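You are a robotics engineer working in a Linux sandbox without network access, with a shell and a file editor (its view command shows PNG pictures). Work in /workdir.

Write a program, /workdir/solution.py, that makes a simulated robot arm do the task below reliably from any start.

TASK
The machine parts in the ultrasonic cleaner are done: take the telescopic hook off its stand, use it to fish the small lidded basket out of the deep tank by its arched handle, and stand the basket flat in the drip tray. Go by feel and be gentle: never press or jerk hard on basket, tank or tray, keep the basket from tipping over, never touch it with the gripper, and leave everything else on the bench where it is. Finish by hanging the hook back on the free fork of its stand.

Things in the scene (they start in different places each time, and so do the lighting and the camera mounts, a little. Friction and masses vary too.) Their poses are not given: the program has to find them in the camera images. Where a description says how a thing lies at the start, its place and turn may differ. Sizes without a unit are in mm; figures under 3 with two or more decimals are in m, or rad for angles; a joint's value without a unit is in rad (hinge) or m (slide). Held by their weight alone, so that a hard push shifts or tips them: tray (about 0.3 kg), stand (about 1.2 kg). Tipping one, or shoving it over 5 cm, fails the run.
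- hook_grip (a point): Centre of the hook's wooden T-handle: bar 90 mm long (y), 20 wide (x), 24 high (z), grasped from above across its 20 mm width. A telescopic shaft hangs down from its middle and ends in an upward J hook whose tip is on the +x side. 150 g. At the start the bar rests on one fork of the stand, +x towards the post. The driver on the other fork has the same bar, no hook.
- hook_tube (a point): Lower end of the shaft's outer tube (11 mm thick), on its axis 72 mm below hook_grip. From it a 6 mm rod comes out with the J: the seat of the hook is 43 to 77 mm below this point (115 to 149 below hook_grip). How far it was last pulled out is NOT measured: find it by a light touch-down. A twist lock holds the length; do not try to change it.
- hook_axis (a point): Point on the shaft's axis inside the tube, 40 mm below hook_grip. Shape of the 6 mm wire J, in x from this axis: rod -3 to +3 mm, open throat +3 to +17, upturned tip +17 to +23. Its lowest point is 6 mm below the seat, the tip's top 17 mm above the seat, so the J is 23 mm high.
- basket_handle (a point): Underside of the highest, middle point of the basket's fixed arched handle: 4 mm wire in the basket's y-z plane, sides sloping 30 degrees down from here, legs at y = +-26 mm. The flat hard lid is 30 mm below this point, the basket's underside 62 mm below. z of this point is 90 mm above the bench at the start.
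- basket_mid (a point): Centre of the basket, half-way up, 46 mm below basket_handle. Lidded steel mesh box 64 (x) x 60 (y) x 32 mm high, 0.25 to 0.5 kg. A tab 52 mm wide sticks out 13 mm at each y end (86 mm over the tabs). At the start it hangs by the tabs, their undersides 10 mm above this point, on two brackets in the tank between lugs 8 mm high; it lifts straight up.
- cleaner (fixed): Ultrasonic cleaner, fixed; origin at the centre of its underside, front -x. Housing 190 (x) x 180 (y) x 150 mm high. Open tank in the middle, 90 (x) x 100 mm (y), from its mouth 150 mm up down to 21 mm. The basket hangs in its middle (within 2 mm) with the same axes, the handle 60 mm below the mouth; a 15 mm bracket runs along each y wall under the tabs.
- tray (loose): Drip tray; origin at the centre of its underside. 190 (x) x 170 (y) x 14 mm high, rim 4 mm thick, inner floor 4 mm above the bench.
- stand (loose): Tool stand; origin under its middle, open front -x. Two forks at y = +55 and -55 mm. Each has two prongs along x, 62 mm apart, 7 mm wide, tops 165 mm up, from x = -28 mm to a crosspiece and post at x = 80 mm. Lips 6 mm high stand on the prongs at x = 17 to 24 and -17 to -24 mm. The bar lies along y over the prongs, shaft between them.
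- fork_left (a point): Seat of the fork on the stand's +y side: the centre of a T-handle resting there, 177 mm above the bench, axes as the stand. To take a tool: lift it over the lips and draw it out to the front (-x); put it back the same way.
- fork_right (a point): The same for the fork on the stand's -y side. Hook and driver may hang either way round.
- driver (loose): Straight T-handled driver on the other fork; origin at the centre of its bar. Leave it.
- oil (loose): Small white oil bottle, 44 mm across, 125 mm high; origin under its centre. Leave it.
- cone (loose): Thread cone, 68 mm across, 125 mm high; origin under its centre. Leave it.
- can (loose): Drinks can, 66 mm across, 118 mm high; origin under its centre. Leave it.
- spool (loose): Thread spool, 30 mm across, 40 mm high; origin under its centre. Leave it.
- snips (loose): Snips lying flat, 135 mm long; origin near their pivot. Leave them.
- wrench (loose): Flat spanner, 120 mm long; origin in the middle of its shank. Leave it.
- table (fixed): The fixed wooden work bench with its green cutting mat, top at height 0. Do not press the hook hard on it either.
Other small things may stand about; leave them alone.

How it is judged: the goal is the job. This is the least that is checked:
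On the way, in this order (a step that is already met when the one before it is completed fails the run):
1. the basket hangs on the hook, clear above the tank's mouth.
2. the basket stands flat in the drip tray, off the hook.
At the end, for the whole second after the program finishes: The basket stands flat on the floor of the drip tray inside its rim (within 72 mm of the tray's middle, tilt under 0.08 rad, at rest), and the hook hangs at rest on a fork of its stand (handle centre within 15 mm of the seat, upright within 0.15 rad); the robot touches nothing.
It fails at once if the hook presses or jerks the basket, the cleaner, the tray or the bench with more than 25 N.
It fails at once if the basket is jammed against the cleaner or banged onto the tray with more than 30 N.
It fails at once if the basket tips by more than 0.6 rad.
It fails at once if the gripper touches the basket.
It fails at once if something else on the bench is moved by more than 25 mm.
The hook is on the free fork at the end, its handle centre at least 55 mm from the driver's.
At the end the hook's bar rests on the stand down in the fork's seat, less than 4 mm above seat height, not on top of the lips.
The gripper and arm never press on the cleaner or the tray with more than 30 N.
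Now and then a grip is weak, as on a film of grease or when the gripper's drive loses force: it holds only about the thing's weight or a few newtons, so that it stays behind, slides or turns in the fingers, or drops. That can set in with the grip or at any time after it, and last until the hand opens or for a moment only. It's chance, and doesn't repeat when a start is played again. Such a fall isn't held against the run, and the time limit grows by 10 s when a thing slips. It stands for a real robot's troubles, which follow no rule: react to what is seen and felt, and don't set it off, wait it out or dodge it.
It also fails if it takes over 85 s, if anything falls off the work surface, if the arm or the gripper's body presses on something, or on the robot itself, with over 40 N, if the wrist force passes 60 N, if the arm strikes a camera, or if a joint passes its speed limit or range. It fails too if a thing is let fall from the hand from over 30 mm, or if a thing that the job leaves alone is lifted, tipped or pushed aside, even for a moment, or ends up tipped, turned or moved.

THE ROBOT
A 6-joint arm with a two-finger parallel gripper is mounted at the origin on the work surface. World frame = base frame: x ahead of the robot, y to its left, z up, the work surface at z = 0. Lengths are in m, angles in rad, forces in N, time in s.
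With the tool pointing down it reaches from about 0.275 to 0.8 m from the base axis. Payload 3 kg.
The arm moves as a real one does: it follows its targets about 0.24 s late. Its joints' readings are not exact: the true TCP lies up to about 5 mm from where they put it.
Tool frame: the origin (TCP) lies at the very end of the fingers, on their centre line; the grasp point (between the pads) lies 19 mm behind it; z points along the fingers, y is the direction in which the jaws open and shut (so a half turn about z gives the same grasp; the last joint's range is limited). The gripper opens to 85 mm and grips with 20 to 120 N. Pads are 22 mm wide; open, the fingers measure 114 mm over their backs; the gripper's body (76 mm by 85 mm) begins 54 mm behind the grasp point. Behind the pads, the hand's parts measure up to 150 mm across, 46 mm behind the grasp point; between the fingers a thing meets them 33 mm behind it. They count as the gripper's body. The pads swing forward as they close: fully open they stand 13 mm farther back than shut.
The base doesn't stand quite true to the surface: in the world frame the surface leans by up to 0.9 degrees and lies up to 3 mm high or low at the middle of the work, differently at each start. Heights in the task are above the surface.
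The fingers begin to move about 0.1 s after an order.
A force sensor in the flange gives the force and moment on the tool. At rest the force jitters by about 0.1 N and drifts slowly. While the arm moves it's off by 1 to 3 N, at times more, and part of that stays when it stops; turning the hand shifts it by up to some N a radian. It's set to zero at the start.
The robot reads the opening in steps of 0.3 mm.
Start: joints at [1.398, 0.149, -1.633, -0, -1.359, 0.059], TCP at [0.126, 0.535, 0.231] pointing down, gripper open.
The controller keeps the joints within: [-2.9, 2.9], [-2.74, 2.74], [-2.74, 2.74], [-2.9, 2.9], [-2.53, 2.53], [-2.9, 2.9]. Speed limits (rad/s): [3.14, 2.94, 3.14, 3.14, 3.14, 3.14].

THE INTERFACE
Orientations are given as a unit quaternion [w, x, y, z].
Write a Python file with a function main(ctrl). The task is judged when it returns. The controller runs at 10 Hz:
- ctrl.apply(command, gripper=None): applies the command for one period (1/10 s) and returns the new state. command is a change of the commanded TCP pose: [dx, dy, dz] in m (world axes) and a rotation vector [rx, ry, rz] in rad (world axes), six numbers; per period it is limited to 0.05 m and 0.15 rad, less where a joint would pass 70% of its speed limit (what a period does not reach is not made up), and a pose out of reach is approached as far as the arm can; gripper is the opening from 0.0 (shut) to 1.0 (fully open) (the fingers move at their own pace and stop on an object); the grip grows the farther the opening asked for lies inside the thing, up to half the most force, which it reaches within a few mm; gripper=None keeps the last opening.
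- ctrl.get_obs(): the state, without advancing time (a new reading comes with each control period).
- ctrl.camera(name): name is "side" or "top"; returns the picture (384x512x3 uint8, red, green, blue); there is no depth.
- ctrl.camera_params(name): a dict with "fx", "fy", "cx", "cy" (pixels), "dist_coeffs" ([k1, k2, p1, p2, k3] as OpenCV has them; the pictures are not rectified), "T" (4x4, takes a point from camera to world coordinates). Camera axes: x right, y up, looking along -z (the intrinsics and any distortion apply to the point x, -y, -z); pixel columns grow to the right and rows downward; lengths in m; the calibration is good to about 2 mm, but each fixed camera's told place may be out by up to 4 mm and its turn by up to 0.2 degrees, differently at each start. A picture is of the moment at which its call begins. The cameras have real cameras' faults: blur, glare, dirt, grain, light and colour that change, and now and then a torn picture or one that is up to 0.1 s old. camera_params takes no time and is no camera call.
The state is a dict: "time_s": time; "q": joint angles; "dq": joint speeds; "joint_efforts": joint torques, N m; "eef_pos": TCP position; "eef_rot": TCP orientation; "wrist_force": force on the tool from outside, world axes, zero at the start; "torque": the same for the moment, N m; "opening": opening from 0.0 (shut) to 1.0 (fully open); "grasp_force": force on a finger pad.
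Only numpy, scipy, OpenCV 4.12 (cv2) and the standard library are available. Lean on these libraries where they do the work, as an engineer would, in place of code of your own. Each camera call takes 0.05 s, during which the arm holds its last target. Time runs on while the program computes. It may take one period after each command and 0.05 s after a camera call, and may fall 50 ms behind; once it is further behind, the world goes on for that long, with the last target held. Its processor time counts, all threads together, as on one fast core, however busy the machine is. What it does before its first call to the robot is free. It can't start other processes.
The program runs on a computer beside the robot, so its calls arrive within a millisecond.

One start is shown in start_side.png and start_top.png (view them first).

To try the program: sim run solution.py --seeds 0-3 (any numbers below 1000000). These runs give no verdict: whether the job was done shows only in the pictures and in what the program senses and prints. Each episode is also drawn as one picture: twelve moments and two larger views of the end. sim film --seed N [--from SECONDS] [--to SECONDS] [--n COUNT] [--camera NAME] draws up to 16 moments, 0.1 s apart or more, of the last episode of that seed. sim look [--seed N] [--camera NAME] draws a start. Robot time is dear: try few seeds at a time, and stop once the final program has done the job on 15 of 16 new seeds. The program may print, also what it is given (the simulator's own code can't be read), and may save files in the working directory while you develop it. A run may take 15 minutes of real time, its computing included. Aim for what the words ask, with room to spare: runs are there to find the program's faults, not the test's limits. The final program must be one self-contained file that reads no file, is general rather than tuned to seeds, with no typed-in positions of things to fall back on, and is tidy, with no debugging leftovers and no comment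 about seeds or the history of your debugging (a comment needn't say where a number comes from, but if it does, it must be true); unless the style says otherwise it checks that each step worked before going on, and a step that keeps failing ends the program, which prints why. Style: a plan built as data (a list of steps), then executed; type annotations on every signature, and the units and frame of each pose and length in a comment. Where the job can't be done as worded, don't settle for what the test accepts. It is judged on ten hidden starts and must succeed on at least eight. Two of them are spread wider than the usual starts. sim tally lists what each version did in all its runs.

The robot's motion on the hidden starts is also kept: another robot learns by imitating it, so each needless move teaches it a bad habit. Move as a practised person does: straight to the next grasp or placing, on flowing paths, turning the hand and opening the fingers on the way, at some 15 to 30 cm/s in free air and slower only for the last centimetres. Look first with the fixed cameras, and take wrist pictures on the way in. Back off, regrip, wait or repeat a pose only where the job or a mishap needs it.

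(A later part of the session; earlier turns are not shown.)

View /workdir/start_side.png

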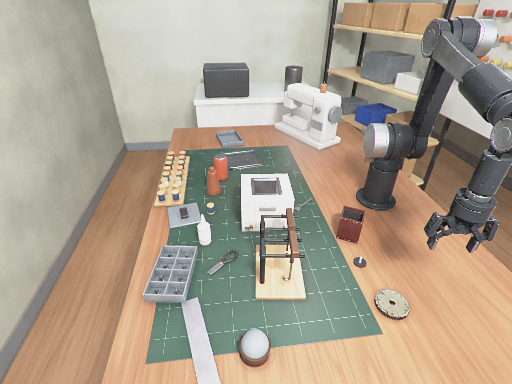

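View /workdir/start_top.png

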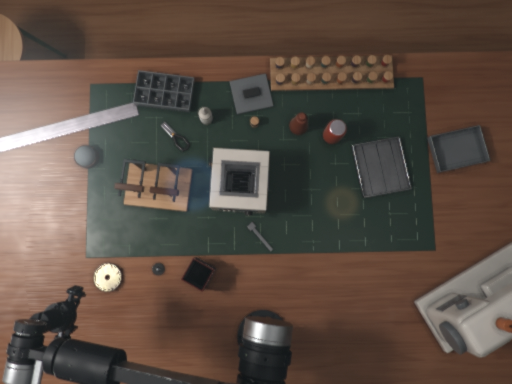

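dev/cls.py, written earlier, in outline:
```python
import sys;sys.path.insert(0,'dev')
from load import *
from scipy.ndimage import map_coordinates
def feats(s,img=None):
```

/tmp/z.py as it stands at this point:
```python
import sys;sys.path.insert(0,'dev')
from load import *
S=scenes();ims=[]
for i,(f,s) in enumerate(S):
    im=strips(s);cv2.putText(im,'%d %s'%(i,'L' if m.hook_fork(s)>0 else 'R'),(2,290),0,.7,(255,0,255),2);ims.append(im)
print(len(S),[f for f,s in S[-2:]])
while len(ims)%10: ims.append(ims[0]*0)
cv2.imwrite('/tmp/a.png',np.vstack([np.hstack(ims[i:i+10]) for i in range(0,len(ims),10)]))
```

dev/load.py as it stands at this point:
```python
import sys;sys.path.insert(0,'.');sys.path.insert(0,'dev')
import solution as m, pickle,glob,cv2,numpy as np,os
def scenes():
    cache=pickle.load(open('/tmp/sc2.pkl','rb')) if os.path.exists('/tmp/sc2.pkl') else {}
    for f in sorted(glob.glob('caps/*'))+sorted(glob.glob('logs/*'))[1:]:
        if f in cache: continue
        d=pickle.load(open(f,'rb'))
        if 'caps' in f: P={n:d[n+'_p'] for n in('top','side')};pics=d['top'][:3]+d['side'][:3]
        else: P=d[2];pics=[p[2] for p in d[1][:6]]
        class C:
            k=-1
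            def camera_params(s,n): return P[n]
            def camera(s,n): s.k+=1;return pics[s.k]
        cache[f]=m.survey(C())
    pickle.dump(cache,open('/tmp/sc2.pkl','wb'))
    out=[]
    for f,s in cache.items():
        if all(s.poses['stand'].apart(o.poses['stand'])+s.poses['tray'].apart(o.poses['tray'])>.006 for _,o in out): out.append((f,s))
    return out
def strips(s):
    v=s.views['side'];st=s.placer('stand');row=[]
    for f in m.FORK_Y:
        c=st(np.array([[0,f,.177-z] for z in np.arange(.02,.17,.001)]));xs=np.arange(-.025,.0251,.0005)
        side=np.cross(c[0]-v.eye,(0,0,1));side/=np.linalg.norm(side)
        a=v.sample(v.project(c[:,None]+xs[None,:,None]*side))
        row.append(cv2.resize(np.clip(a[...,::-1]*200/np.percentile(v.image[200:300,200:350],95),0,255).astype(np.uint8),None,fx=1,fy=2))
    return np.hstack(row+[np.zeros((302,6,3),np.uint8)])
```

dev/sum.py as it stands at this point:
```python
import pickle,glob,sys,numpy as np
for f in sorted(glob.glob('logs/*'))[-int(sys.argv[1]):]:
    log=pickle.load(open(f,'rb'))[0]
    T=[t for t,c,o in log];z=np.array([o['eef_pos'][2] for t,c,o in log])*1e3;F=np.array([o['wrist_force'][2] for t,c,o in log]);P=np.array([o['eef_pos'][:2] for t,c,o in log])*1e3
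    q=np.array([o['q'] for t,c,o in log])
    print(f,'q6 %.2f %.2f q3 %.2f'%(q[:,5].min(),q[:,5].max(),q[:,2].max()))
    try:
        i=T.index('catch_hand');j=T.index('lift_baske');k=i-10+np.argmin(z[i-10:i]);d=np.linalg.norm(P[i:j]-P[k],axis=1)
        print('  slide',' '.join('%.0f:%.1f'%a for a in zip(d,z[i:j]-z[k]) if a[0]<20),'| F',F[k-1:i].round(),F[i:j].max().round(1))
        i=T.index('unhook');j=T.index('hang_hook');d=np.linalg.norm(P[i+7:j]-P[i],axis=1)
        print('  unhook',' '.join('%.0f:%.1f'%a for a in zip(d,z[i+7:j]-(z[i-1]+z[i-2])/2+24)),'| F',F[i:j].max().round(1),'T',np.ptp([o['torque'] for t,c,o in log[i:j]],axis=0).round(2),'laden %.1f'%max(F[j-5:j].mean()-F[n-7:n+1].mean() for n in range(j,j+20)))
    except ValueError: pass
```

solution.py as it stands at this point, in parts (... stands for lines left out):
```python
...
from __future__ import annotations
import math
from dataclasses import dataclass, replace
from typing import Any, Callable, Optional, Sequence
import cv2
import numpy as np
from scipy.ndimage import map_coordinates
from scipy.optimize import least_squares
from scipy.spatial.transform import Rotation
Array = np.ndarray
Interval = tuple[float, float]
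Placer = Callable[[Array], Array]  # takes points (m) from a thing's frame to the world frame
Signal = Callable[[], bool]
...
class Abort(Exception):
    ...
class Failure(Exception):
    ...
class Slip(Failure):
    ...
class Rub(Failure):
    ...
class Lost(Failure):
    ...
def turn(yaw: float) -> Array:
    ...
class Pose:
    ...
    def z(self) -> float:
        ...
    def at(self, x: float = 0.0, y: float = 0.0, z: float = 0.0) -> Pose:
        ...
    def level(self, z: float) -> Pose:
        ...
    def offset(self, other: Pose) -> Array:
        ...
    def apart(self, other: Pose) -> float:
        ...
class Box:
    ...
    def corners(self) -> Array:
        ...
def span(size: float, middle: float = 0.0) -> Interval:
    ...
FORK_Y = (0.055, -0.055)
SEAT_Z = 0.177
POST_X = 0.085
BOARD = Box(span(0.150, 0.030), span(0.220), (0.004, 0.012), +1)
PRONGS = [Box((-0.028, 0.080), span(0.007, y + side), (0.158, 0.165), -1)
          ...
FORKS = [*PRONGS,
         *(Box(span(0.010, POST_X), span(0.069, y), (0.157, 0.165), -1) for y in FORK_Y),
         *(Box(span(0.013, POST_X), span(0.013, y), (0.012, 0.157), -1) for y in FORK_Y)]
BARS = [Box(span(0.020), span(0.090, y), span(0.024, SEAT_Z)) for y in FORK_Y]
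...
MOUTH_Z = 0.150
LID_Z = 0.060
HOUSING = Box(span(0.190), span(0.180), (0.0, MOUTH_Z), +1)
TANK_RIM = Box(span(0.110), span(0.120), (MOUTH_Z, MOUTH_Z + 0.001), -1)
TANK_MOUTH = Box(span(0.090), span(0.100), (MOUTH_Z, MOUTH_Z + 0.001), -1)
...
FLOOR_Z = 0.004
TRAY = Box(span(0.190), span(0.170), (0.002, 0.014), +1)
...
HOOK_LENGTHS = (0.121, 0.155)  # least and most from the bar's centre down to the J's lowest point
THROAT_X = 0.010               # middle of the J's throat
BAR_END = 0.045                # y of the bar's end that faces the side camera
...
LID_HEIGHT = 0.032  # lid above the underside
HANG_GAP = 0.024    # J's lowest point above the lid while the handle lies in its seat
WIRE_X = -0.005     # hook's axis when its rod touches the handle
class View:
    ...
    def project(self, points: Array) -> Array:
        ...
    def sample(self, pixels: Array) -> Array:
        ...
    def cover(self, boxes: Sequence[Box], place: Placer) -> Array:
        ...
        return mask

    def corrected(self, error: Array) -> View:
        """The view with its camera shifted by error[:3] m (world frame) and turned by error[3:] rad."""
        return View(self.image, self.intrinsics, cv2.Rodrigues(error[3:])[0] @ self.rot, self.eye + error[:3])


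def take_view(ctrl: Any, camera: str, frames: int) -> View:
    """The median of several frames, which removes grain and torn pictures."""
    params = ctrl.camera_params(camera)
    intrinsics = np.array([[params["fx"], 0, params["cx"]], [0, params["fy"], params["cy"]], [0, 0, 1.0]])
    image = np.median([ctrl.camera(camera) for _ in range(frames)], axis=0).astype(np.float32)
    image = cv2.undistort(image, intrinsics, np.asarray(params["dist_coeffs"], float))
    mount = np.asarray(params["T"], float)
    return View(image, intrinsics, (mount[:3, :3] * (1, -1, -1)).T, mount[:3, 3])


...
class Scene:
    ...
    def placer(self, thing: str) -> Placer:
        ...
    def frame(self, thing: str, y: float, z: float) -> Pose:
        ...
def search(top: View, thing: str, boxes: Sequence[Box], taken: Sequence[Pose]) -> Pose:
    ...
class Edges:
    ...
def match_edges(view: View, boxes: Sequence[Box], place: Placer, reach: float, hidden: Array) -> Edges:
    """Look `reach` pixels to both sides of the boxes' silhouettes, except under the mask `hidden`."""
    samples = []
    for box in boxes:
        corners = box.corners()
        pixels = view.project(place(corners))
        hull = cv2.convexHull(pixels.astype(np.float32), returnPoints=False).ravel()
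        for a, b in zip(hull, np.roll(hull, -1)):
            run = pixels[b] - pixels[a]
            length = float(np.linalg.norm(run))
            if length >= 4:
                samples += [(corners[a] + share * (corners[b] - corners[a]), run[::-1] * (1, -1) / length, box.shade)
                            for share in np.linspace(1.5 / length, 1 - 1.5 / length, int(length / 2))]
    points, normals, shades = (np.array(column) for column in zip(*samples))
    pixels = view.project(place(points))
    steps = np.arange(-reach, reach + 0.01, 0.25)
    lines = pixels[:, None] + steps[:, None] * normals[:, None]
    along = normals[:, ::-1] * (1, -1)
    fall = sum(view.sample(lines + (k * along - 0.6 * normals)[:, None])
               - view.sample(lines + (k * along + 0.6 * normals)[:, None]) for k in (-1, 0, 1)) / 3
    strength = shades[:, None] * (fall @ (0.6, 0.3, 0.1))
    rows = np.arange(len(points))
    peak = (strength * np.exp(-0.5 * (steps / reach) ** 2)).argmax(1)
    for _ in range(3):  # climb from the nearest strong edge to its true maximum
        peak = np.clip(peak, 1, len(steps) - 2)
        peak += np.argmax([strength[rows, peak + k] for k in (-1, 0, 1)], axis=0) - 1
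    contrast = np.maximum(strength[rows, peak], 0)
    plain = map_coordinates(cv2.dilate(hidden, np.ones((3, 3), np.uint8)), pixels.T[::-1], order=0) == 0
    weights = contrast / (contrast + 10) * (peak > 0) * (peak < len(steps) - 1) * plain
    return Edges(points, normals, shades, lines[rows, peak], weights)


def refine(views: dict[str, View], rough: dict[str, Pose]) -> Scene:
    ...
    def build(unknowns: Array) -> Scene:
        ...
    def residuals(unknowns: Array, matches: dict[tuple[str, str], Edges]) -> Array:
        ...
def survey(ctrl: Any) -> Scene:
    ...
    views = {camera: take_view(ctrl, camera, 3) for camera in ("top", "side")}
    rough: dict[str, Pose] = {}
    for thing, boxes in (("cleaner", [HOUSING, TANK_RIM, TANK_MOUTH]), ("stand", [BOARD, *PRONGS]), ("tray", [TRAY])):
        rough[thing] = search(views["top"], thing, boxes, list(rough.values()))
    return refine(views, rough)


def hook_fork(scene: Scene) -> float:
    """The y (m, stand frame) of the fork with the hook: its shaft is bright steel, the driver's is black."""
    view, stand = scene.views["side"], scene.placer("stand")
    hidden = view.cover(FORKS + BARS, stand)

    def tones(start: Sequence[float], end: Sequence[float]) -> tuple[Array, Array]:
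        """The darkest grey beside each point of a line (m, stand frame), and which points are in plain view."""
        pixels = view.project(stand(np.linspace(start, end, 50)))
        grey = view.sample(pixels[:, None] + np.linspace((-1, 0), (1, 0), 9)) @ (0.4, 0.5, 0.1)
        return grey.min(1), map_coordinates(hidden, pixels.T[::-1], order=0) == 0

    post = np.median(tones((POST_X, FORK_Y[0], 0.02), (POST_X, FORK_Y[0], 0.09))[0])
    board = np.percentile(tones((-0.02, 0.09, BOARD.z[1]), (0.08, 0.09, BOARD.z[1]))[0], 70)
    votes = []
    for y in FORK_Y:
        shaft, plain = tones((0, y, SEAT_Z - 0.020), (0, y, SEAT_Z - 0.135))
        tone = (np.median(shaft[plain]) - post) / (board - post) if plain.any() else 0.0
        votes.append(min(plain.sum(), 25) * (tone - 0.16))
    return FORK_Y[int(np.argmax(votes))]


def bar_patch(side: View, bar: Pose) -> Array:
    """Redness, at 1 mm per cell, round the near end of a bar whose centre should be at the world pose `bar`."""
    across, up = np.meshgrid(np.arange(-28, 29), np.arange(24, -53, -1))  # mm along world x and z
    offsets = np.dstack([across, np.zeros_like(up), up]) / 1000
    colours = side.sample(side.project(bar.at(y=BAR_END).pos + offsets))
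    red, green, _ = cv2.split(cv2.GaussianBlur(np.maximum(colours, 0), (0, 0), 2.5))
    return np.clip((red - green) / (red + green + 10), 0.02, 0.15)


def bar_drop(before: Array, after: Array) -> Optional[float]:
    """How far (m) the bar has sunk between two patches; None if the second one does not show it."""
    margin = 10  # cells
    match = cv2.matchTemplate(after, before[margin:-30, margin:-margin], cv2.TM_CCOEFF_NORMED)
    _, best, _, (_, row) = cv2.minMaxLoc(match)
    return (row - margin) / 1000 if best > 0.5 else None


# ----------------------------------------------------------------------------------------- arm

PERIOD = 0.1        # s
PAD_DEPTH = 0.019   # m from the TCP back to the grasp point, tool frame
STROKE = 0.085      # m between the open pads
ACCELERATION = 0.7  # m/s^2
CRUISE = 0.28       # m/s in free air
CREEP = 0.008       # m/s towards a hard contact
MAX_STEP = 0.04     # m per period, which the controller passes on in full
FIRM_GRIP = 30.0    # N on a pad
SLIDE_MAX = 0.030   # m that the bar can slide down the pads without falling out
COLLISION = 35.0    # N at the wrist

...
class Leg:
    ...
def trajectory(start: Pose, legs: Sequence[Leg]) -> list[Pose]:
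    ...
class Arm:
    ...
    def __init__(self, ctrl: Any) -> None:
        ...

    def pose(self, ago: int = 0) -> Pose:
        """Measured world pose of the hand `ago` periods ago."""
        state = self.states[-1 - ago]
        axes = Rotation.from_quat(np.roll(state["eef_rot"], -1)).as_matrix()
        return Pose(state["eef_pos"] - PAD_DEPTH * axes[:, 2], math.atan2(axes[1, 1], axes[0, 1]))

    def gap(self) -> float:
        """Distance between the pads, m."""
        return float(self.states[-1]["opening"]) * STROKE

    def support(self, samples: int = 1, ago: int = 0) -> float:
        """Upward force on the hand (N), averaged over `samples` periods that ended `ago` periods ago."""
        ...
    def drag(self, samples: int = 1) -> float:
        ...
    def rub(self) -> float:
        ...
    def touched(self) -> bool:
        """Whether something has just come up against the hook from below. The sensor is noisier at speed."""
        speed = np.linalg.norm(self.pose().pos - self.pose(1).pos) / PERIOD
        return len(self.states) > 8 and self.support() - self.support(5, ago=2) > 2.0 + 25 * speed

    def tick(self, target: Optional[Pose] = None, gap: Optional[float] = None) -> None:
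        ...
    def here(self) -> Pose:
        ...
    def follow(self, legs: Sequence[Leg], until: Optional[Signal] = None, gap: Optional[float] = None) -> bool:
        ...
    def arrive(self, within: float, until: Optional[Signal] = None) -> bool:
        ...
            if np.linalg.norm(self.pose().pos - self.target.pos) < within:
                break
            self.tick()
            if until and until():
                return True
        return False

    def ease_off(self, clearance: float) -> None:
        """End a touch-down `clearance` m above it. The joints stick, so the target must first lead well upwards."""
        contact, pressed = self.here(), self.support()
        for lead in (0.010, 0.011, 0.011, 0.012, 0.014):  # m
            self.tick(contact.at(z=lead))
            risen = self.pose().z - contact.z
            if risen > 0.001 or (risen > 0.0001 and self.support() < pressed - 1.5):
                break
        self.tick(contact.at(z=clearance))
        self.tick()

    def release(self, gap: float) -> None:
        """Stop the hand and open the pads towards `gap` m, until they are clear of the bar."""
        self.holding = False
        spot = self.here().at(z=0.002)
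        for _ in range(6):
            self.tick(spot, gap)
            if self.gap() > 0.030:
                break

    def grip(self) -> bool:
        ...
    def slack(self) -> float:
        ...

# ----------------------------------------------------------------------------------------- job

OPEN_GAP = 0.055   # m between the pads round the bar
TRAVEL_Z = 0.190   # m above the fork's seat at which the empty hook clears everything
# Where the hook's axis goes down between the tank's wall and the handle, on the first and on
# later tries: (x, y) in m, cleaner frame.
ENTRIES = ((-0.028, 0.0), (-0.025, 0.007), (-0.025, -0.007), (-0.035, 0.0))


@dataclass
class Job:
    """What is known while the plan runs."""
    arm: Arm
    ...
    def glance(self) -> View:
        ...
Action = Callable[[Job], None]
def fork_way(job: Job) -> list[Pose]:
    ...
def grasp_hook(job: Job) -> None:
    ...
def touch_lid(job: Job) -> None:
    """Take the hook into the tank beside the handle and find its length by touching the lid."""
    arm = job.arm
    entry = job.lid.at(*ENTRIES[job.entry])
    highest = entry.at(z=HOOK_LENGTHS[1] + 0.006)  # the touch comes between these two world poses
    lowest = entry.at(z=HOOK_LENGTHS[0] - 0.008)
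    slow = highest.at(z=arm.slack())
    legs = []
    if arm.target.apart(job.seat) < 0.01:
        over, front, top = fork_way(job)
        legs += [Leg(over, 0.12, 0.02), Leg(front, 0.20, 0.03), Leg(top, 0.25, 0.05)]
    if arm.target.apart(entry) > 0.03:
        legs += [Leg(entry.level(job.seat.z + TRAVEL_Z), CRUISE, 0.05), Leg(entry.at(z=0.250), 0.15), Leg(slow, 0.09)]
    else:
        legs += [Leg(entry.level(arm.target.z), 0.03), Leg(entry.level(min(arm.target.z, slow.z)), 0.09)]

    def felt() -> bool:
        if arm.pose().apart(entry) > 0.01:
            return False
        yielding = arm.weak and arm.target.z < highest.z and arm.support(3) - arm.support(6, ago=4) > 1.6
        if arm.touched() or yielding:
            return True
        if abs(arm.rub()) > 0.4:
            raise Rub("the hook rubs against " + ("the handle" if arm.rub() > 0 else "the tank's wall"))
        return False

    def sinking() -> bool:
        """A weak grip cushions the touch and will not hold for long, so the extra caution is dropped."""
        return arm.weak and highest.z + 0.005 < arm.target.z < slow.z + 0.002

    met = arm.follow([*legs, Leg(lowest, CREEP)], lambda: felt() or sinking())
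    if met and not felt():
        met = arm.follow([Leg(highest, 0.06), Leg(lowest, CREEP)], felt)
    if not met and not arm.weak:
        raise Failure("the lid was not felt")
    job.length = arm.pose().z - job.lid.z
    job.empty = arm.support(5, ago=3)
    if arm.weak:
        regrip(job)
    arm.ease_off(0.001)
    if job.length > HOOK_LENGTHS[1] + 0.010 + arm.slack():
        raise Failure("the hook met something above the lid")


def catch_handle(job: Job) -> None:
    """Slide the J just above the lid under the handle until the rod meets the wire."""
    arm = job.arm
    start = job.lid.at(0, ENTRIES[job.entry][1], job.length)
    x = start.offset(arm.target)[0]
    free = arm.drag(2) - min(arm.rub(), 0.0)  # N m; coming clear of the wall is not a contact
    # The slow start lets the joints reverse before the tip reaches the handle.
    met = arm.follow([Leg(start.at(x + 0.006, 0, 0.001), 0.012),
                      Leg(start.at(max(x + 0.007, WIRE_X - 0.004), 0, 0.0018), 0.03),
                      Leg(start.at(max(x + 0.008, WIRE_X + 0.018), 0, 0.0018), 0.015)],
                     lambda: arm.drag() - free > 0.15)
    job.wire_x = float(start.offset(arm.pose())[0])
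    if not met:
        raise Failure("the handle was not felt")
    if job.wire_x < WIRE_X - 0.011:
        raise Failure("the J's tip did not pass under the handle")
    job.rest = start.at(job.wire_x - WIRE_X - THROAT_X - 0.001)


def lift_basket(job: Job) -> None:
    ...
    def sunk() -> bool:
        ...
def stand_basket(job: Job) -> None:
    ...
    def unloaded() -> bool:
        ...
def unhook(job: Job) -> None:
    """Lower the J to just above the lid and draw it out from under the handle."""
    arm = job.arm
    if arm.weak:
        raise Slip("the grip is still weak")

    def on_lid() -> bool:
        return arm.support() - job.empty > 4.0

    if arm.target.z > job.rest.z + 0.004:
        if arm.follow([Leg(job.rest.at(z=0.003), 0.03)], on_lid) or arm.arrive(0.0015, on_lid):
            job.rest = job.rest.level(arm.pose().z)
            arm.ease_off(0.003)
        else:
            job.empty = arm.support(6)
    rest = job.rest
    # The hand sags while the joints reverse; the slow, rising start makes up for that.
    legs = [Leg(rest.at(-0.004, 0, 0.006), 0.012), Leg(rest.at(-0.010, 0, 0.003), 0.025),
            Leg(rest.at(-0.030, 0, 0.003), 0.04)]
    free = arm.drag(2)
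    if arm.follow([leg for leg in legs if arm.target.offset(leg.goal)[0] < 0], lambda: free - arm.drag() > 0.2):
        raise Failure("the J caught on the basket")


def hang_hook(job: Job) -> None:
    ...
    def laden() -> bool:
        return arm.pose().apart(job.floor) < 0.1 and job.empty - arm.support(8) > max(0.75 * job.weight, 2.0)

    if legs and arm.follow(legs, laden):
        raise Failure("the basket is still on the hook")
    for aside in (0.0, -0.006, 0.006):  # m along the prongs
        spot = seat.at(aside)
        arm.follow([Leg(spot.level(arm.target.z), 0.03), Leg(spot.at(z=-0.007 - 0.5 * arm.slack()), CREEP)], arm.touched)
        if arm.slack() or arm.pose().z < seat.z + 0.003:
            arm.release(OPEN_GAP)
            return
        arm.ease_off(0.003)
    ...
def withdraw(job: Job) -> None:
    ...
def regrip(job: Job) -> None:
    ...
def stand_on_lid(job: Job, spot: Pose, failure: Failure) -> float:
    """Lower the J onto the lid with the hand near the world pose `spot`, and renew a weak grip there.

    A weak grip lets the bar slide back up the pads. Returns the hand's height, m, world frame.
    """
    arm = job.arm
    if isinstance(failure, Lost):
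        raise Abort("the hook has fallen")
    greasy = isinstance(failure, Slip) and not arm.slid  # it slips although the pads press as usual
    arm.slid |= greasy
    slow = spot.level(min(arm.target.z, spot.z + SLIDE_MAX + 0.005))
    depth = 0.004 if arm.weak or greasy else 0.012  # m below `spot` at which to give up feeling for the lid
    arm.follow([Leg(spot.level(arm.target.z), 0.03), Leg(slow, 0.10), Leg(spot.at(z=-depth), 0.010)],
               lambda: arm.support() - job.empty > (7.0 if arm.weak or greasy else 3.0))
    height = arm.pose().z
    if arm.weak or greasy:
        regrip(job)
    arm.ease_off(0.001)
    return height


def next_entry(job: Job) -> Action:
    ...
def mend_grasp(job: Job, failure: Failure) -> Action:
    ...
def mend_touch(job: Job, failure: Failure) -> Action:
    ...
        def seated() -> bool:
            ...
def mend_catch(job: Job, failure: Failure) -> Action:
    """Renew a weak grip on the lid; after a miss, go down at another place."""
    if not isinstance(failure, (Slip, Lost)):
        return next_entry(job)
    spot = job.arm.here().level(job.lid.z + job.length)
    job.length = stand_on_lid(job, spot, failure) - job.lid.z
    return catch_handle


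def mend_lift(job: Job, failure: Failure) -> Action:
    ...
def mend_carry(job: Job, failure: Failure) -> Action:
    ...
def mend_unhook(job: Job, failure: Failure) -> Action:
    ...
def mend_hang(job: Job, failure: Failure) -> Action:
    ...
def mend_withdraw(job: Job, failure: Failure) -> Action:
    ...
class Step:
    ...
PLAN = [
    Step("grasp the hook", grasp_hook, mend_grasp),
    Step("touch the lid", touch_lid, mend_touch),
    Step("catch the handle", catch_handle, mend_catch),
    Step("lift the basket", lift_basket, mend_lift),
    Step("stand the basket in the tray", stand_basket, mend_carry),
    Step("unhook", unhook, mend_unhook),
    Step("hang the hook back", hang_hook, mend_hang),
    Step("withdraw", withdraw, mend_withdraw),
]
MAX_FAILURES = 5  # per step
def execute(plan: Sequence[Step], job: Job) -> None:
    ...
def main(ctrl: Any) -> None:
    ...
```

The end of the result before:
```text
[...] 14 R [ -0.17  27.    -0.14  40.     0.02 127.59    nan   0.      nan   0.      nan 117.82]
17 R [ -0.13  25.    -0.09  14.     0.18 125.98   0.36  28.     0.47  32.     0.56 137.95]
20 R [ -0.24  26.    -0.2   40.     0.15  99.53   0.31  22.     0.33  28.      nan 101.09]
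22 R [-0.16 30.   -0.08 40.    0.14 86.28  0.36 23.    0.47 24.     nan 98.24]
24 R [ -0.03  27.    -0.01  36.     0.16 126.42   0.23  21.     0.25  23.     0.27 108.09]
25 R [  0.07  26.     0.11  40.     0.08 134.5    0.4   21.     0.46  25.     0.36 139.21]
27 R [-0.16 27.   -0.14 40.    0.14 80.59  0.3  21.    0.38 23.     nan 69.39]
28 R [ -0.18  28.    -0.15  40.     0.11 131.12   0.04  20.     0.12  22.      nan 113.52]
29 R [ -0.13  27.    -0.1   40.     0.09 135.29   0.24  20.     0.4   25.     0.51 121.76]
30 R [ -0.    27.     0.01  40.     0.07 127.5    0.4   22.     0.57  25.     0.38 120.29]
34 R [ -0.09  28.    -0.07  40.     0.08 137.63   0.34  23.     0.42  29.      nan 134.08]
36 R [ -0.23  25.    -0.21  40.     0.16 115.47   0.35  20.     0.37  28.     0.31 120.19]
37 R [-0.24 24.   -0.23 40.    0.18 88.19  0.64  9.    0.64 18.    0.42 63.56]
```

```bash
cd /workdir; cat > /tmp/z.py <<'E'
import sys;sys.path.insert(0,'dev')
from cls import *
rng=np.random.default_rng(0);R=[];O=[]
for s,l in zip(S,Y):
    v=s.views['side'];yy,xx=np.indices(v.image.shape[:2]);c=v.project(s.frame('stand',0,.1).pos)
    for k in range(12):
        im=v.image
        if k:
            p=c+rng.normal(0,22,2);r=rng.uniform(14,40)
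            a=rng.uniform(.2,.6)/(1+np.exp((np.hypot(xx-p[0],yy-p[1])-r)/(.22*r)))
            im=cv2.GaussianBlur(im,(0,0),rng.uniform(.1,.8));im=im*(1-a[...,None])+a[...,None]*rng.uniform(30,220)
            im=(im+rng.normal(0,rng.uniform(2,12),im.shape)).astype(np.float32)
        R.append(np.r_[feats(s,im),l]);O.append((m.hook_fork(m.Scene({'side':m.replace(v,image=im)},s.poses,s.lean))>0)==l)
R=np.array(R);l=R[:,-1]*2-1;print('old wrong',len(O)-sum(O),'of',len(O))
z=np.nan_to_num
for wf in (0,.3,.6,1):
  for wj in (0,.5,1):
    for t in (.14,.18,.22):
        sc=z(R[:,2]-t)*np.minimum(R[:,3],25)/25+wj*z(R[:,4]-.2)-wf*z(R[:,8]-t)*np.minimum(R[:,9],25)/25
        print(wf,wj,t,(sc*l<0).sum(),np.sort(sc*l)[[0,4,24]],end=' | ')
    print()
E
OMP_NUM_THREADS=1 python3 /tmp/z.py
```

```text
old wrong 23 of 480
0 0 0.14 25 [-0.29 -0.12 -0.  ] | 0 0 0.18 18 [-0.25 -0.08  0.03] | 0 0 0.22 21 [-0.21 -0.04  0.01] | 
0 0.5 0.14 17 [-0.22 -0.08  0.03] | 0 0.5 0.18 10 [-0.18 -0.04  0.07] | 0 0.5 0.22 5 [-0.14 -0.    0.09] | 
0 1 0.14 10 [-0.14 -0.05  0.06] | 0 1 0.18 6 [-0.1  -0.01  0.1 ] | 0 1 0.22 2 [-0.06  0.03  0.13] | 
0.3 0 0.14 10 [-0.29 -0.04  0.05] | 0.3 0 0.18 7 [-0.25 -0.01  0.07] | 0.3 0 0.22 6 [-0.21 -0.02  0.08] | 
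0.3 0.5 0.14 6 [-0.22 -0.01  0.09] | 0.3 0.5 0.18 2 [-0.18  0.02  0.12] | 0.3 0.5 0.22 1 [-0.14  0.04  0.13] | 
0.3 1 0.14 1 [-0.14  0.04  0.13] | 0.3 1 0.18 1 [-0.1   0.07  0.16] | 0.3 1 0.22 1 [-0.06  0.1   0.17] | 
0.6 0 0.14 2 [-0.29  0.03  0.1 ] | 0.6 0 0.18 2 [-0.25  0.03  0.12] | 0.6 0 0.22 3 [-0.21  0.02  0.12] | 
0.6 0.5 0.14 1 [-0.22  0.07  0.15] | 0.6 0.5 0.18 1 [-0.18  0.08  0.15] | 0.6 0.5 0.22 1 [-0.14  0.08  0.16] | 
0.6 1 0.14 1 [-0.14  0.1   0.18] | 0.6 1 0.18 1 [-0.1   0.12  0.19] | 0.6 1 0.22 1 [-0.06  0.13  0.2 ] | 
1 0 0.14 2 [-0.29  0.07  0.14] | 1 0 0.18 3 [-0.25  0.05  0.14] | 1 0 0.22 4 [-0.21  0.01  0.14] | 
1 0.5 0.14 1 [-0.22  0.11  0.18] | 1 0.5 0.18 1 [-0.18  0.11  0.19] | 1 0.5 0.22 1 [-0.14  0.09  0.19] | 
1 1 0.14 1 [-0.14  0.14  0.23] | 1 1 0.18 1 [-0.1   0.14  0.23] | 1 1 0.22 1 [-0.06  0.14  0.22] |
```

```bash
cd /workdir; python3 - <<'E'
s=open('solution.py').read()
def rep(a,b,n=1):
    global s
    assert s.count(a)==n,(a,s.count(a))
    s=s.replace(a,b)
i=s.index('def hook_fork');j=s.index('def bar_patch')
s=s[:i]+'''def hook_fork(scene: Scene) -> float:
    """The y (m, stand frame) of the fork with the hook: it has a J and a steel shaft, the driver a black shaft."""
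    view, stand = scene.views["side"], scene.placer("stand")
    grey = view.image @ np.array((0.35, 0.5, 0.15), np.float32)
    smooth = cv2.GaussianBlur(grey, (0, 0), 0.6)
    hidden = view.cover(FORKS + BARS, stand)
    steel = hidden * (1 - view.cover(BARS, stand))
    board = cv2.erode(view.cover([BOARD], stand), np.ones((3, 3), np.uint8)) * (1 - hidden)

    def levels(y: float) -> tuple[float, float]:
        """Grey of the black stand and of the pale board right by the shaft at `y` m, as glare is local."""
        shaft = view.project(stand(np.array([0.0, y, SEAT_Z - 0.09])))[::-1]
        dark, light = (smooth[mask > 0][np.argsort(np.linalg.norm(np.argwhere(mask) - shaft, axis=1))]
                       for mask in (steel, board))
        return float(np.percentile(dark[:150], 15)), float(np.percentile(light[:200], 70))

    def shine(y: float) -> float:
        """Evidence from the tone of the shaft at `y` m: positive for the hook, negative for the driver."""
        pixels = view.project(stand(np.linspace((0, y, SEAT_Z - 0.078), (0, y, SEAT_Z - 0.135), 40)))
        pixels = pixels[read(hidden, pixels, 0) == 0]
        if len(pixels) < 4:
            return 0.0
        black, pale = levels(y)
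        tone = read(grey, pixels[:, None] + np.linspace((-1, 0), (1, 0), 9), 1).mean(0).min()
        return ((tone - black) / (pale - black) - 0.2) * min(len(pixels) / 25, 1.0)

    def bend(y: float) -> float:
        """Evidence from how a J of any length under the fork at `y` m stands out against the board."""
        arc = np.linspace(2 * math.pi / 3, 0, 8)
        across = np.r_[THROAT_X * (1 + np.cos(arc)), 2 * THROAT_X, 2 * THROAT_X]  # the J's centre line, m,
        up = np.r_[-THROAT_X * np.sin(arc), 0.003, 0.006]                         # about the bend's middle
        contrasts = []
        for depth in np.arange(HOOK_LENGTHS[0] - 0.013, HOOK_LENGTHS[1] - 0.007, 0.002):
            pixels = view.project(stand(np.column_stack([across, np.full(len(up), y), SEAT_Z - depth + up])))
            plain = (read(board, pixels, 0) > 0) & (read(board, pixels - (3, 0), 0) > 0)
            if plain.sum() >= 5:
                around = np.median(read(grey, pixels[:, None] + ((-3, 0), (-2, 2), (0, 3), (-3, -2), (2, 3)), 1))
                contrasts.append(np.abs(read(grey, pixels[plain], 1) - around).mean())
        black, pale = levels(y)
        return max(contrasts) / (pale - black) - 0.2 if len(contrasts) > 12 else 0.0

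    near, far = sorted(FORK_Y, key=lambda y: scene.frame("stand", y, SEAT_Z).apart(Pose(view.eye, 0.0)))
    return near if shine(near) + bend(near) > shine(far) else far


'''+s[j:]
rep('''def take_view(''','''def read(layer: Array, pixels: Array, order: int) -> Array:
    """Values of a one-channel picture at pixels (column, row): the nearest for order 0, interpolated for 1."""
    return map_coordinates(layer, np.moveaxis(pixels, -1, 0)[::-1], order=order)


def take_view(''')
rep("map_coordinates(cv2.dilate(hidden, np.ones((3, 3), np.uint8)), pixels.T[::-1], order=0)","read(cv2.dilate(hidden, np.ones((3, 3), np.uint8)), pixels, 0)")
# arm
rep('''        speed = np.linalg.norm(self.pose().pos - self.pose(1).pos) / PERIOD
        return len(self.states) > 8 and self.support() - self.support(5, ago=2) > 2.0 + 25 * speed
''','''        return self.support() - self.support(5, ago=2) > 2.0 + 25 * self.speed()
''')
rep('''    def gap(self)''','''    def speed(self) -> float:
        """Measured speed of the hand, m/s."""
        return float(np.linalg.norm(self.pose().pos - self.pose(1).pos)) / PERIOD

    def gap(self)''')
i=s.index('    def ease_off(');j=s.index('    def release(')
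s=s[:i]+'''    def ease_off(self, clearance: float, free: float) -> None:
        """End a touch-down `clearance` m above it; `free` is the support (N) felt without contact.

        The joints stick in contact, so for a moment the target has to lead well upwards.
        """
        contact = self.here()
        for lead in (0.0107, 0.014):  # m
            for _ in range(3):
                self.tick(contact.at(z=lead))
                if self.pose().z > contact.z + 0.0005:
                    break
            self.tick(contact.at(z=clearance))
            self.tick()
            if self.support() - free < 2.5:
                return

'''+s[j:]
s=s.replace("(0.0107,","(0.011,")
rep("arm.ease_off(0.001)","arm.ease_off(0.001, job.empty)",2)
rep("            arm.ease_off(0.003)\n        else:","            arm.ease_off(0.003, job.empty)\n        else:")
rep("        arm.ease_off(0.003)\n    raise","        arm.ease_off(0.003, arm.support(5, ago=2))\n    raise")
rep("if abs(arm.rub()) > 0.4:","if abs(arm.rub()) > (0.4 if arm.rub() < 0 else 0.14 + 3 * arm.speed()):")
rep("((-0.028, 0.0), (-0.025, 0.007), (-0.025, -0.007), (-0.035, 0.0))","((-0.029, 0.0), (-0.033, 0.0), (-0.031, 0.007), (-0.031, -0.007))")
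open('solution.py','w').write(s)
E
cat > /tmp/z.py <<'E'
import sys,time;sys.path.insert(0,'dev')
from load import *
t=time.process_time();print(''.join('L' if m.hook_fork(s)>0 else 'R' for f,s in scenes()),(time.process_time()-t)/40)
out=[]
for f in sorted(glob.glob('logs/*'))[-27:]:
    log=pickle.load(open(f,'rb'))[0]
    T=[t for t,c,o in log];P=np.array([o['eef_pos'] for t,c,o in log]);Q=np.array([o['torque'] for t,c,o in log])
    if 'catch_hand' not in T: continue
    i=T.index('catch_hand');k=i-10+np.argmin(P[i-10:i,2]);ax=m.Rotation.from_quat(np.roll(log[k][2]['eef_rot'],-1)).as_matrix()[:,0]
    ax=m.turn(m.Arm(type('C',(),{'get_obs':lambda s:log[k][2]})()).target.yaw)[:,1]
    out.append(max(((Q[n]-np.median(Q[max(0,n-59):n+1],0))@ax)/(.14+30*np.linalg.norm(P[n]-P[n-1])) for n in range(40,k-3) if np.linalg.norm(P[n,:2]-P[k,:2])<.01))
print(np.round(out,2))
E
OMP_NUM_THREADS=1 python3 /tmp/z.py; echo LLRRRLLRLRLLRRRLLRLLRLRLRRLRRRRLLLRLRRLL
cat solution.py dev/wrap.py > t1.py; for s in 201 207 106; do sim run t1.py --seeds $s | grep -v -e printed -e drawn; done; python3 dev/sum.py 3
```

```text
LLRRRLLRLRLLRRRLLRLLRLRLRRLRRRRLLLRLRRLL 0.04091994945000001
[0.18 0.14 0.49 0.27 0.09 0.09 0.09 0.16 0.11 0.06 0.13 0.12 0.21 0.09
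 0.06 0.08 0.13 0.13 0.09 0.12 0.12 0.23 0.08 0.04 0.07 1.19]
LLRRRLLRLRLLRRRLLRLLRLRLRRLRRRRLLLRLRRLL
seed 201: ran (29.05 s, 0.6 s of it while the program computed)
  peaks (forces smoothed over 0.04 s; joint_speed as a share of its limit): {'wrist_N': 12.48, 'joint_speed': 0.33}
    Done: the basket stands in the tray and the hook hangs on its fork.
    logs/1799219685145257777.pkl len 142 wire -2.6 w 4.5 [([0.53, 0.01], 26), ([0.42, 0.27], -12), ([0.4, -0.29], 8)]
1 run
seed 207: ran (30.77 s, 0.52 s of it while the program computed)
  peaks (forces smoothed over 0.04 s; joint_speed as a share of its limit): {'wrist_N': 7.89, 'joint_speed': 0.29}
    Done: the basket stands in the tray and the hook hangs on its fork.
    logs/1799219743975388249.pkl len 138 wire 5.2 w 4.5 [([0.58, 0.11], 2), ([0.49, 0.4], 22), ([0.58, -0.3], -9)]
1 run
seed 106: ran (34.4 s, 0.45 s of it while the program computed)
  peaks (forces smoothed over 0.04 s; joint_speed as a share of its limit): {'wrist_N': 10.02, 'joint_speed': 0.18}
    touch the lid: the grip has gone weak
    Done: the basket stands in the tray and the hook hangs on its fork.
    logs/1799219805017536035.pkl len 119 wire 0.8 w 4.6 [([0.56, -0.14], -32), ([0.49, 0.27], -22), ([0.54, -0.42], -18)]
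1 run
logs/1799219685145257777.pkl q6 -2.47 0.06 q3 -1.50
  slide 2:3.3 0:3.3 1:3.3 1:3.3 2:3.4 3:3.2 5:2.5 7:2.1 10:2.1 13:2.1 16:2.2 19:2.3 | F [ 7.  7. -1. -1. -1.] -0.6
  unhook 0:5.7 0:5.5 0:5.3 1:5.0 1:4.7 2:4.3 2:4.5 3:5.5 5:5.8 8:5.5 12:5.2 15:5.1 19:5.2 23:5.1 | F -0.4 T [0.04 0.04 0.02] laden 0.8
logs/1799219743975388249.pkl q6 -2.06 0.06 q3 -1.16
  slide 2:2.3 1:2.3 0:2.3 1:2.8 3:4.4 4:4.1 5:2.8 8:2.3 11:2.1 14:2.1 16:2.2 18:2.3 | F [ 5.  6.  6.  0. -2. -2.] -1.5
  unhook 0:5.7 0:5.5 1:5.2 1:4.5 2:3.7 3:2.8 4:3.7 6:5.2 8:5.7 10:5.5 12:5.1 16:5.1 19:5.2 23:5.2 | F -1.2 T [0.04 0.04 0.03] laden 0.5
logs/1799219805017536035.pkl q6 -1.62 0.06 q3 -1.07
  slide 2:3.1 0:3.1 0:3.1 1:3.4 3:4.4 4:3.7 6:2.6 8:2.2 11:2.1 14:2.2 17:2.3 19:2.3 | F [ 7.  6.  2. -2. -2.] -0.6
  unhook 0:5.7 0:5.4 1:5.1 1:4.2 3:3.0 4:2.2 5:3.6 6:5.4 7:5.8 9:5.4 12:5.0 16:4.9 19:5.1 23:5.1 | F -0.2 T [0.04 0.04 0.05] laden 0.7
```

```bash
cd /workdir; python3 - <<'E'
s=open('solution.py').read()
def rep(a,b,n=1):
    global s
    assert s.count(a)==n,(a,s.count(a))
    s=s.replace(a,b)
rep("((-0.029, 0.0), (-0.033, 0.0),","((-0.030, 0.0), (-0.034, 0.0),")
rep('''[Leg(rest.at(-0.004, 0, 0.006), 0.012), Leg(rest.at(-0.010, 0, 0.003), 0.025),
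            Leg(rest.at(-0.030, 0, 0.003), 0.04)]''','''[Leg(rest.at(-0.001, 0, 0.006), 0.03, 0.001), Leg(rest.at(-0.004, 0, 0.0055), 0.012),
            Leg(rest.at(-0.010, 0, 0.003), 0.025), Leg(rest.at(-0.030, 0, 0.003), 0.04)]''')
open('solution.py','w').write(s)
E
cat solution.py dev/wrap.py > t1.py; sim run t1.py --seeds 100 | grep -v -e printed -e drawn; python3 dev/sum.py 1; sed -n '1,/^# -* job/p' solution.py | sed -n '/^# -* arm/,$p'; awk 'length>125' solution.py
```

```text
seed 100: ran (29.41 s, 0.46 s of it while the program computed)
  peaks (forces smoothed over 0.04 s; joint_speed as a share of its limit): {'wrist_N': 9.16, 'joint_speed': 0.28}
    Done: the basket stands in the tray and the hook hangs on its fork.
    logs/1799219883590906534.pkl len 149 wire 2.0 w 4.0 [([0.64, -0.1], -36), ([0.42, 0.39], 18), ([0.49, -0.45], -23)]
1 run
logs/1799219883590906534.pkl q6 -1.65 0.06 q3 -1.07
  slide 2:2.8 0:2.7 0:2.8 1:2.8 2:3.8 4:3.7 6:2.7 8:2.2 11:2.1 14:2.1 16:2.2 19:2.2 | F [ 5.  7.  6. -1. -1. -1.] -0.7
  unhook 0:5.7 0:5.5 0:5.3 1:4.6 2:3.1 4:2.9 6:4.4 8:5.2 10:5.2 13:5.0 16:5.1 19:5.2 23:5.2 | F -0.2 T [0.05 0.03 0.02] laden 0.6
# ----------------------------------------------------------------------------------------- arm

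PERIOD = 0.1        # s
PAD_DEPTH = 0.019   # m from the TCP back to the grasp point, tool frame
STROKE = 0.085      # m between the open pads
ACCELERATION = 0.7  # m/s^2
CRUISE = 0.28       # m/s in free air
CREEP = 0.008       # m/s towards a hard contact
MAX_STEP = 0.04     # m per period, which the controller passes on in full
FIRM_GRIP = 30.0    # N on a pad
SLIDE_MAX = 0.030   # m that the bar can slide down the pads without falling out
COLLISION = 35.0    # N at the wrist


@dataclass(frozen=True)
class Leg:
    """A straight move of the hand."""
    goal: Pose          # world frame
    speed: float        # m/s
    blend: float = 0.0  # m before and after the goal over which the corner to the next leg is rounded


def trajectory(start: Pose, legs: Sequence[Leg]) -> list[Pose]:
    """World poses, one per period, of a flowing move from rest to rest."""
    metric = np.array([1, 1, 1, 0.15])  # a turn of 1 rad counts as 0.15 m of path
    corners = [np.r_[pose.pos, pose.yaw] for pose in (start, *(leg.goal for leg in legs), legs[-1].goal)]
    share = np.linspace(0, 1, 31)[1:, None]
    points, limits = [corners[0]], [0.0]
    for leg, after, (back, corner, ahead) in zip(legs, [*legs[1:], legs[-1]], zip(corners, corners[1:], corners[2:])):
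        entry, leave = (corner + arm * min(0.5, leg.blend / (np.linalg.norm(arm * metric) + 1e-9))
                        for arm in (back - corner, ahead - corner))
        points += [*(points[-1] + share * (entry - points[-1])),
                   *((1 - share) ** 2 * entry + 2 * share * (1 - share) * corner + share ** 2 * leave)]
        limits += [leg.speed] * len(share) + [max(leg.speed, after.speed)] * len(share)
    distinct = np.r_[True, np.linalg.norm(np.diff(points, axis=0) * metric, axis=1) > 1e-8]
    path, limit = np.array(points)[distinct], np.array(limits)[distinct]
    if len(path) < 3:
        return [legs[-1].goal]
    moves = np.diff(path, axis=0) * metric
    lengths = np.linalg.norm(moves, axis=1)
    bends = np.linalg.norm(np.diff(moves / lengths[:, None], axis=0), axis=1) * 2 / (lengths[1:] + lengths[:-1])
    speeds = np.r_[0, np.min([limit[1:-1], limit[2:], np.sqrt(ACCELERATION / (bends + 1e-6))], axis=0), 0]
    for i, length in enumerate(lengths):
        speeds[i + 1] = min(speeds[i + 1], math.sqrt(speeds[i] ** 2 + 2 * ACCELERATION * length))
    for i, length in reversed(list(enumerate(lengths))):
        speeds[i] = min(speeds[i], math.sqrt(speeds[i + 1] ** 2 + 2 * ACCELERATION * length))
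    times = np.r_[0, np.cumsum(2 * lengths / (speeds[1:] + speeds[:-1]))]
    ticks = np.linspace(0, times[-1], math.ceil(times[-1] / PERIOD) + 1)[1:]
    return [Pose(row[:3], row[3]) for row in np.column_stack([np.interp(ticks, times, axis) for axis in path.T])]


class Arm:
    """The robot with its hand pointing down. While it holds the hook it watches the grip."""

    def __init__(self, ctrl: Any) -> None:
        self.ctrl = ctrl
        self.states = [ctrl.get_obs()]
        self.target = self.pose()  # commanded pose of the hand, world frame
        self.holding = False
        self.weak = True           # the pads press with too little force to rely on
        self.slid = False          # the bar may have slid in the fingers since it left the fork

    def pose(self, ago: int = 0) -> Pose:
        """Measured world pose of the hand `ago` periods ago."""
        state = self.states[-1 - ago]
        axes = Rotation.from_quat(np.roll(state["eef_rot"], -1)).as_matrix()
        return Pose(state["eef_pos"] - PAD_DEPTH * axes[:, 2], math.atan2(axes[1, 1], axes[0, 1]))

    def speed(self) -> float:
        """Measured speed of the hand, m/s."""
        return float(np.linalg.norm(self.pose().pos - self.pose(1).pos)) / PERIOD

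    def gap(self) -> float:
        """Distance between the pads, m."""
        return float(self.states[-1]["opening"]) * STROKE

    def support(self, samples: int = 1, ago: int = 0) -> float:
        """Upward force on the hand (N), averaged over `samples` periods that ended `ago` periods ago."""
        return float(np.mean([state["wrist_force"][2] for state in self.states[::-1][ago:ago + samples]]))

    def drag(self, samples: int = 1) -> float:
        """Moment about the hand's y axis (N m); it rises when something pushes the J towards -x."""
        return float(np.mean([state["torque"] for state in self.states[-samples:]], axis=0) @ turn(self.target.yaw)[:, 1])

    def rub(self) -> float:
        """The drag (N m) beyond what has been usual in the last few seconds."""
        usual = np.median([state["torque"] for state in self.states[-60:]], axis=0)
        return self.drag() - float(usual @ turn(self.target.yaw)[:, 1])

    def touched(self) -> bool:
        """Whether something has just come up against the hook from below. The sensor is noisier at speed."""
        return self.support() - self.support(5, ago=2) > 2.0 + 25 * self.speed()

    def tick(self, target: Optional[Pose] = None, gap: Optional[float] = None) -> None:
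        """Run one period towards the world pose `target`, with the pads told to be `gap` m apart."""
        target = target or self.target
        step = target.pos - self.target.pos
        step *= MAX_STEP / max(np.linalg.norm(step), MAX_STEP)
        state = self.ctrl.apply(np.r_[step, 0.0, 0.0, target.yaw - self.target.yaw], None if gap is None else gap / STROKE)
        self.states.append(state)
        self.target = Pose(self.target.pos + step, target.yaw)
        if np.linalg.norm(state["wrist_force"]) > COLLISION:
            self.ctrl.apply(np.r_[self.pose(2).pos - self.target.pos, 0.0, 0.0, 0.0])
            raise Abort("the hand has run into something")
        was_weak, self.weak = self.weak, state["grasp_force"] < FIRM_GRIP
        if self.holding and self.gap() < 0.012:
            self.holding = False
            raise Lost("the hook has left the fingers")
        if self.holding and self.weak and not was_weak:
            self.slid = True
            raise Slip("the grip has gone weak")

    def here(self) -> Pose:
        """A world-frame target that stops the hand where it is."""
        return Pose(self.pose().pos, self.target.yaw)

    def follow(self, legs: Sequence[Leg], until: Optional[Signal] = None, gap: Optional[float] = None) -> bool:
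        """Move along the legs; return True as soon as `until` fires, False at their end."""
        for pose in trajectory(self.target, legs):
            self.tick(pose, gap)
            if until and until():
                return True
        return False

    def arrive(self, within: float, until: Optional[Signal] = None) -> bool:
        """Let the lagging arm come `within` m of its target; return True if `until` fires first."""
        for _ in range(8):
            if np.linalg.norm(self.pose().pos - self.target.pos) < within:
                break
            self.tick()
            if until and until():
                return True
        return False

    def ease_off(self, clearance: float, free: float) -> None:
        """End a touch-down `clearance` m above it; `free` is the support (N) felt without contact.

        The joints stick in contact, so for a moment the target has to lead well upwards.
        """
        contact = self.here()
        for lead in (0.011, 0.014):  # m
            for _ in range(3):
                self.tick(contact.at(z=lead))
                if self.pose().z > contact.z + 0.0005:
                    break
            self.tick(contact.at(z=clearance))
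            self.tick()
            if self.support() - free < 2.5:
                return

    def release(self, gap: float) -> None:
        """Stop the hand and open the pads towards `gap` m, until they are clear of the bar."""
        self.holding = False
        spot = self.here().at(z=0.002)
        for _ in range(6):
            self.tick(spot, gap)
            if self.gap() > 0.030:
                break

    def grip(self) -> bool:
        """Close the pads and return whether they hold the bar firmly."""
        self.tick(gap=0.0)
        for _ in range(7):
            self.tick()
            if not self.weak and 0.016 < self.gap() < 0.024:
                self.holding = True
                break
        return self.holding

    def slack(self) -> float:
        """How much lower than expected (m) the hook may hang in the fingers."""
        return SLIDE_MAX if self.slid else 0.0


# ----------------------------------------------------------------------------------------- job
```

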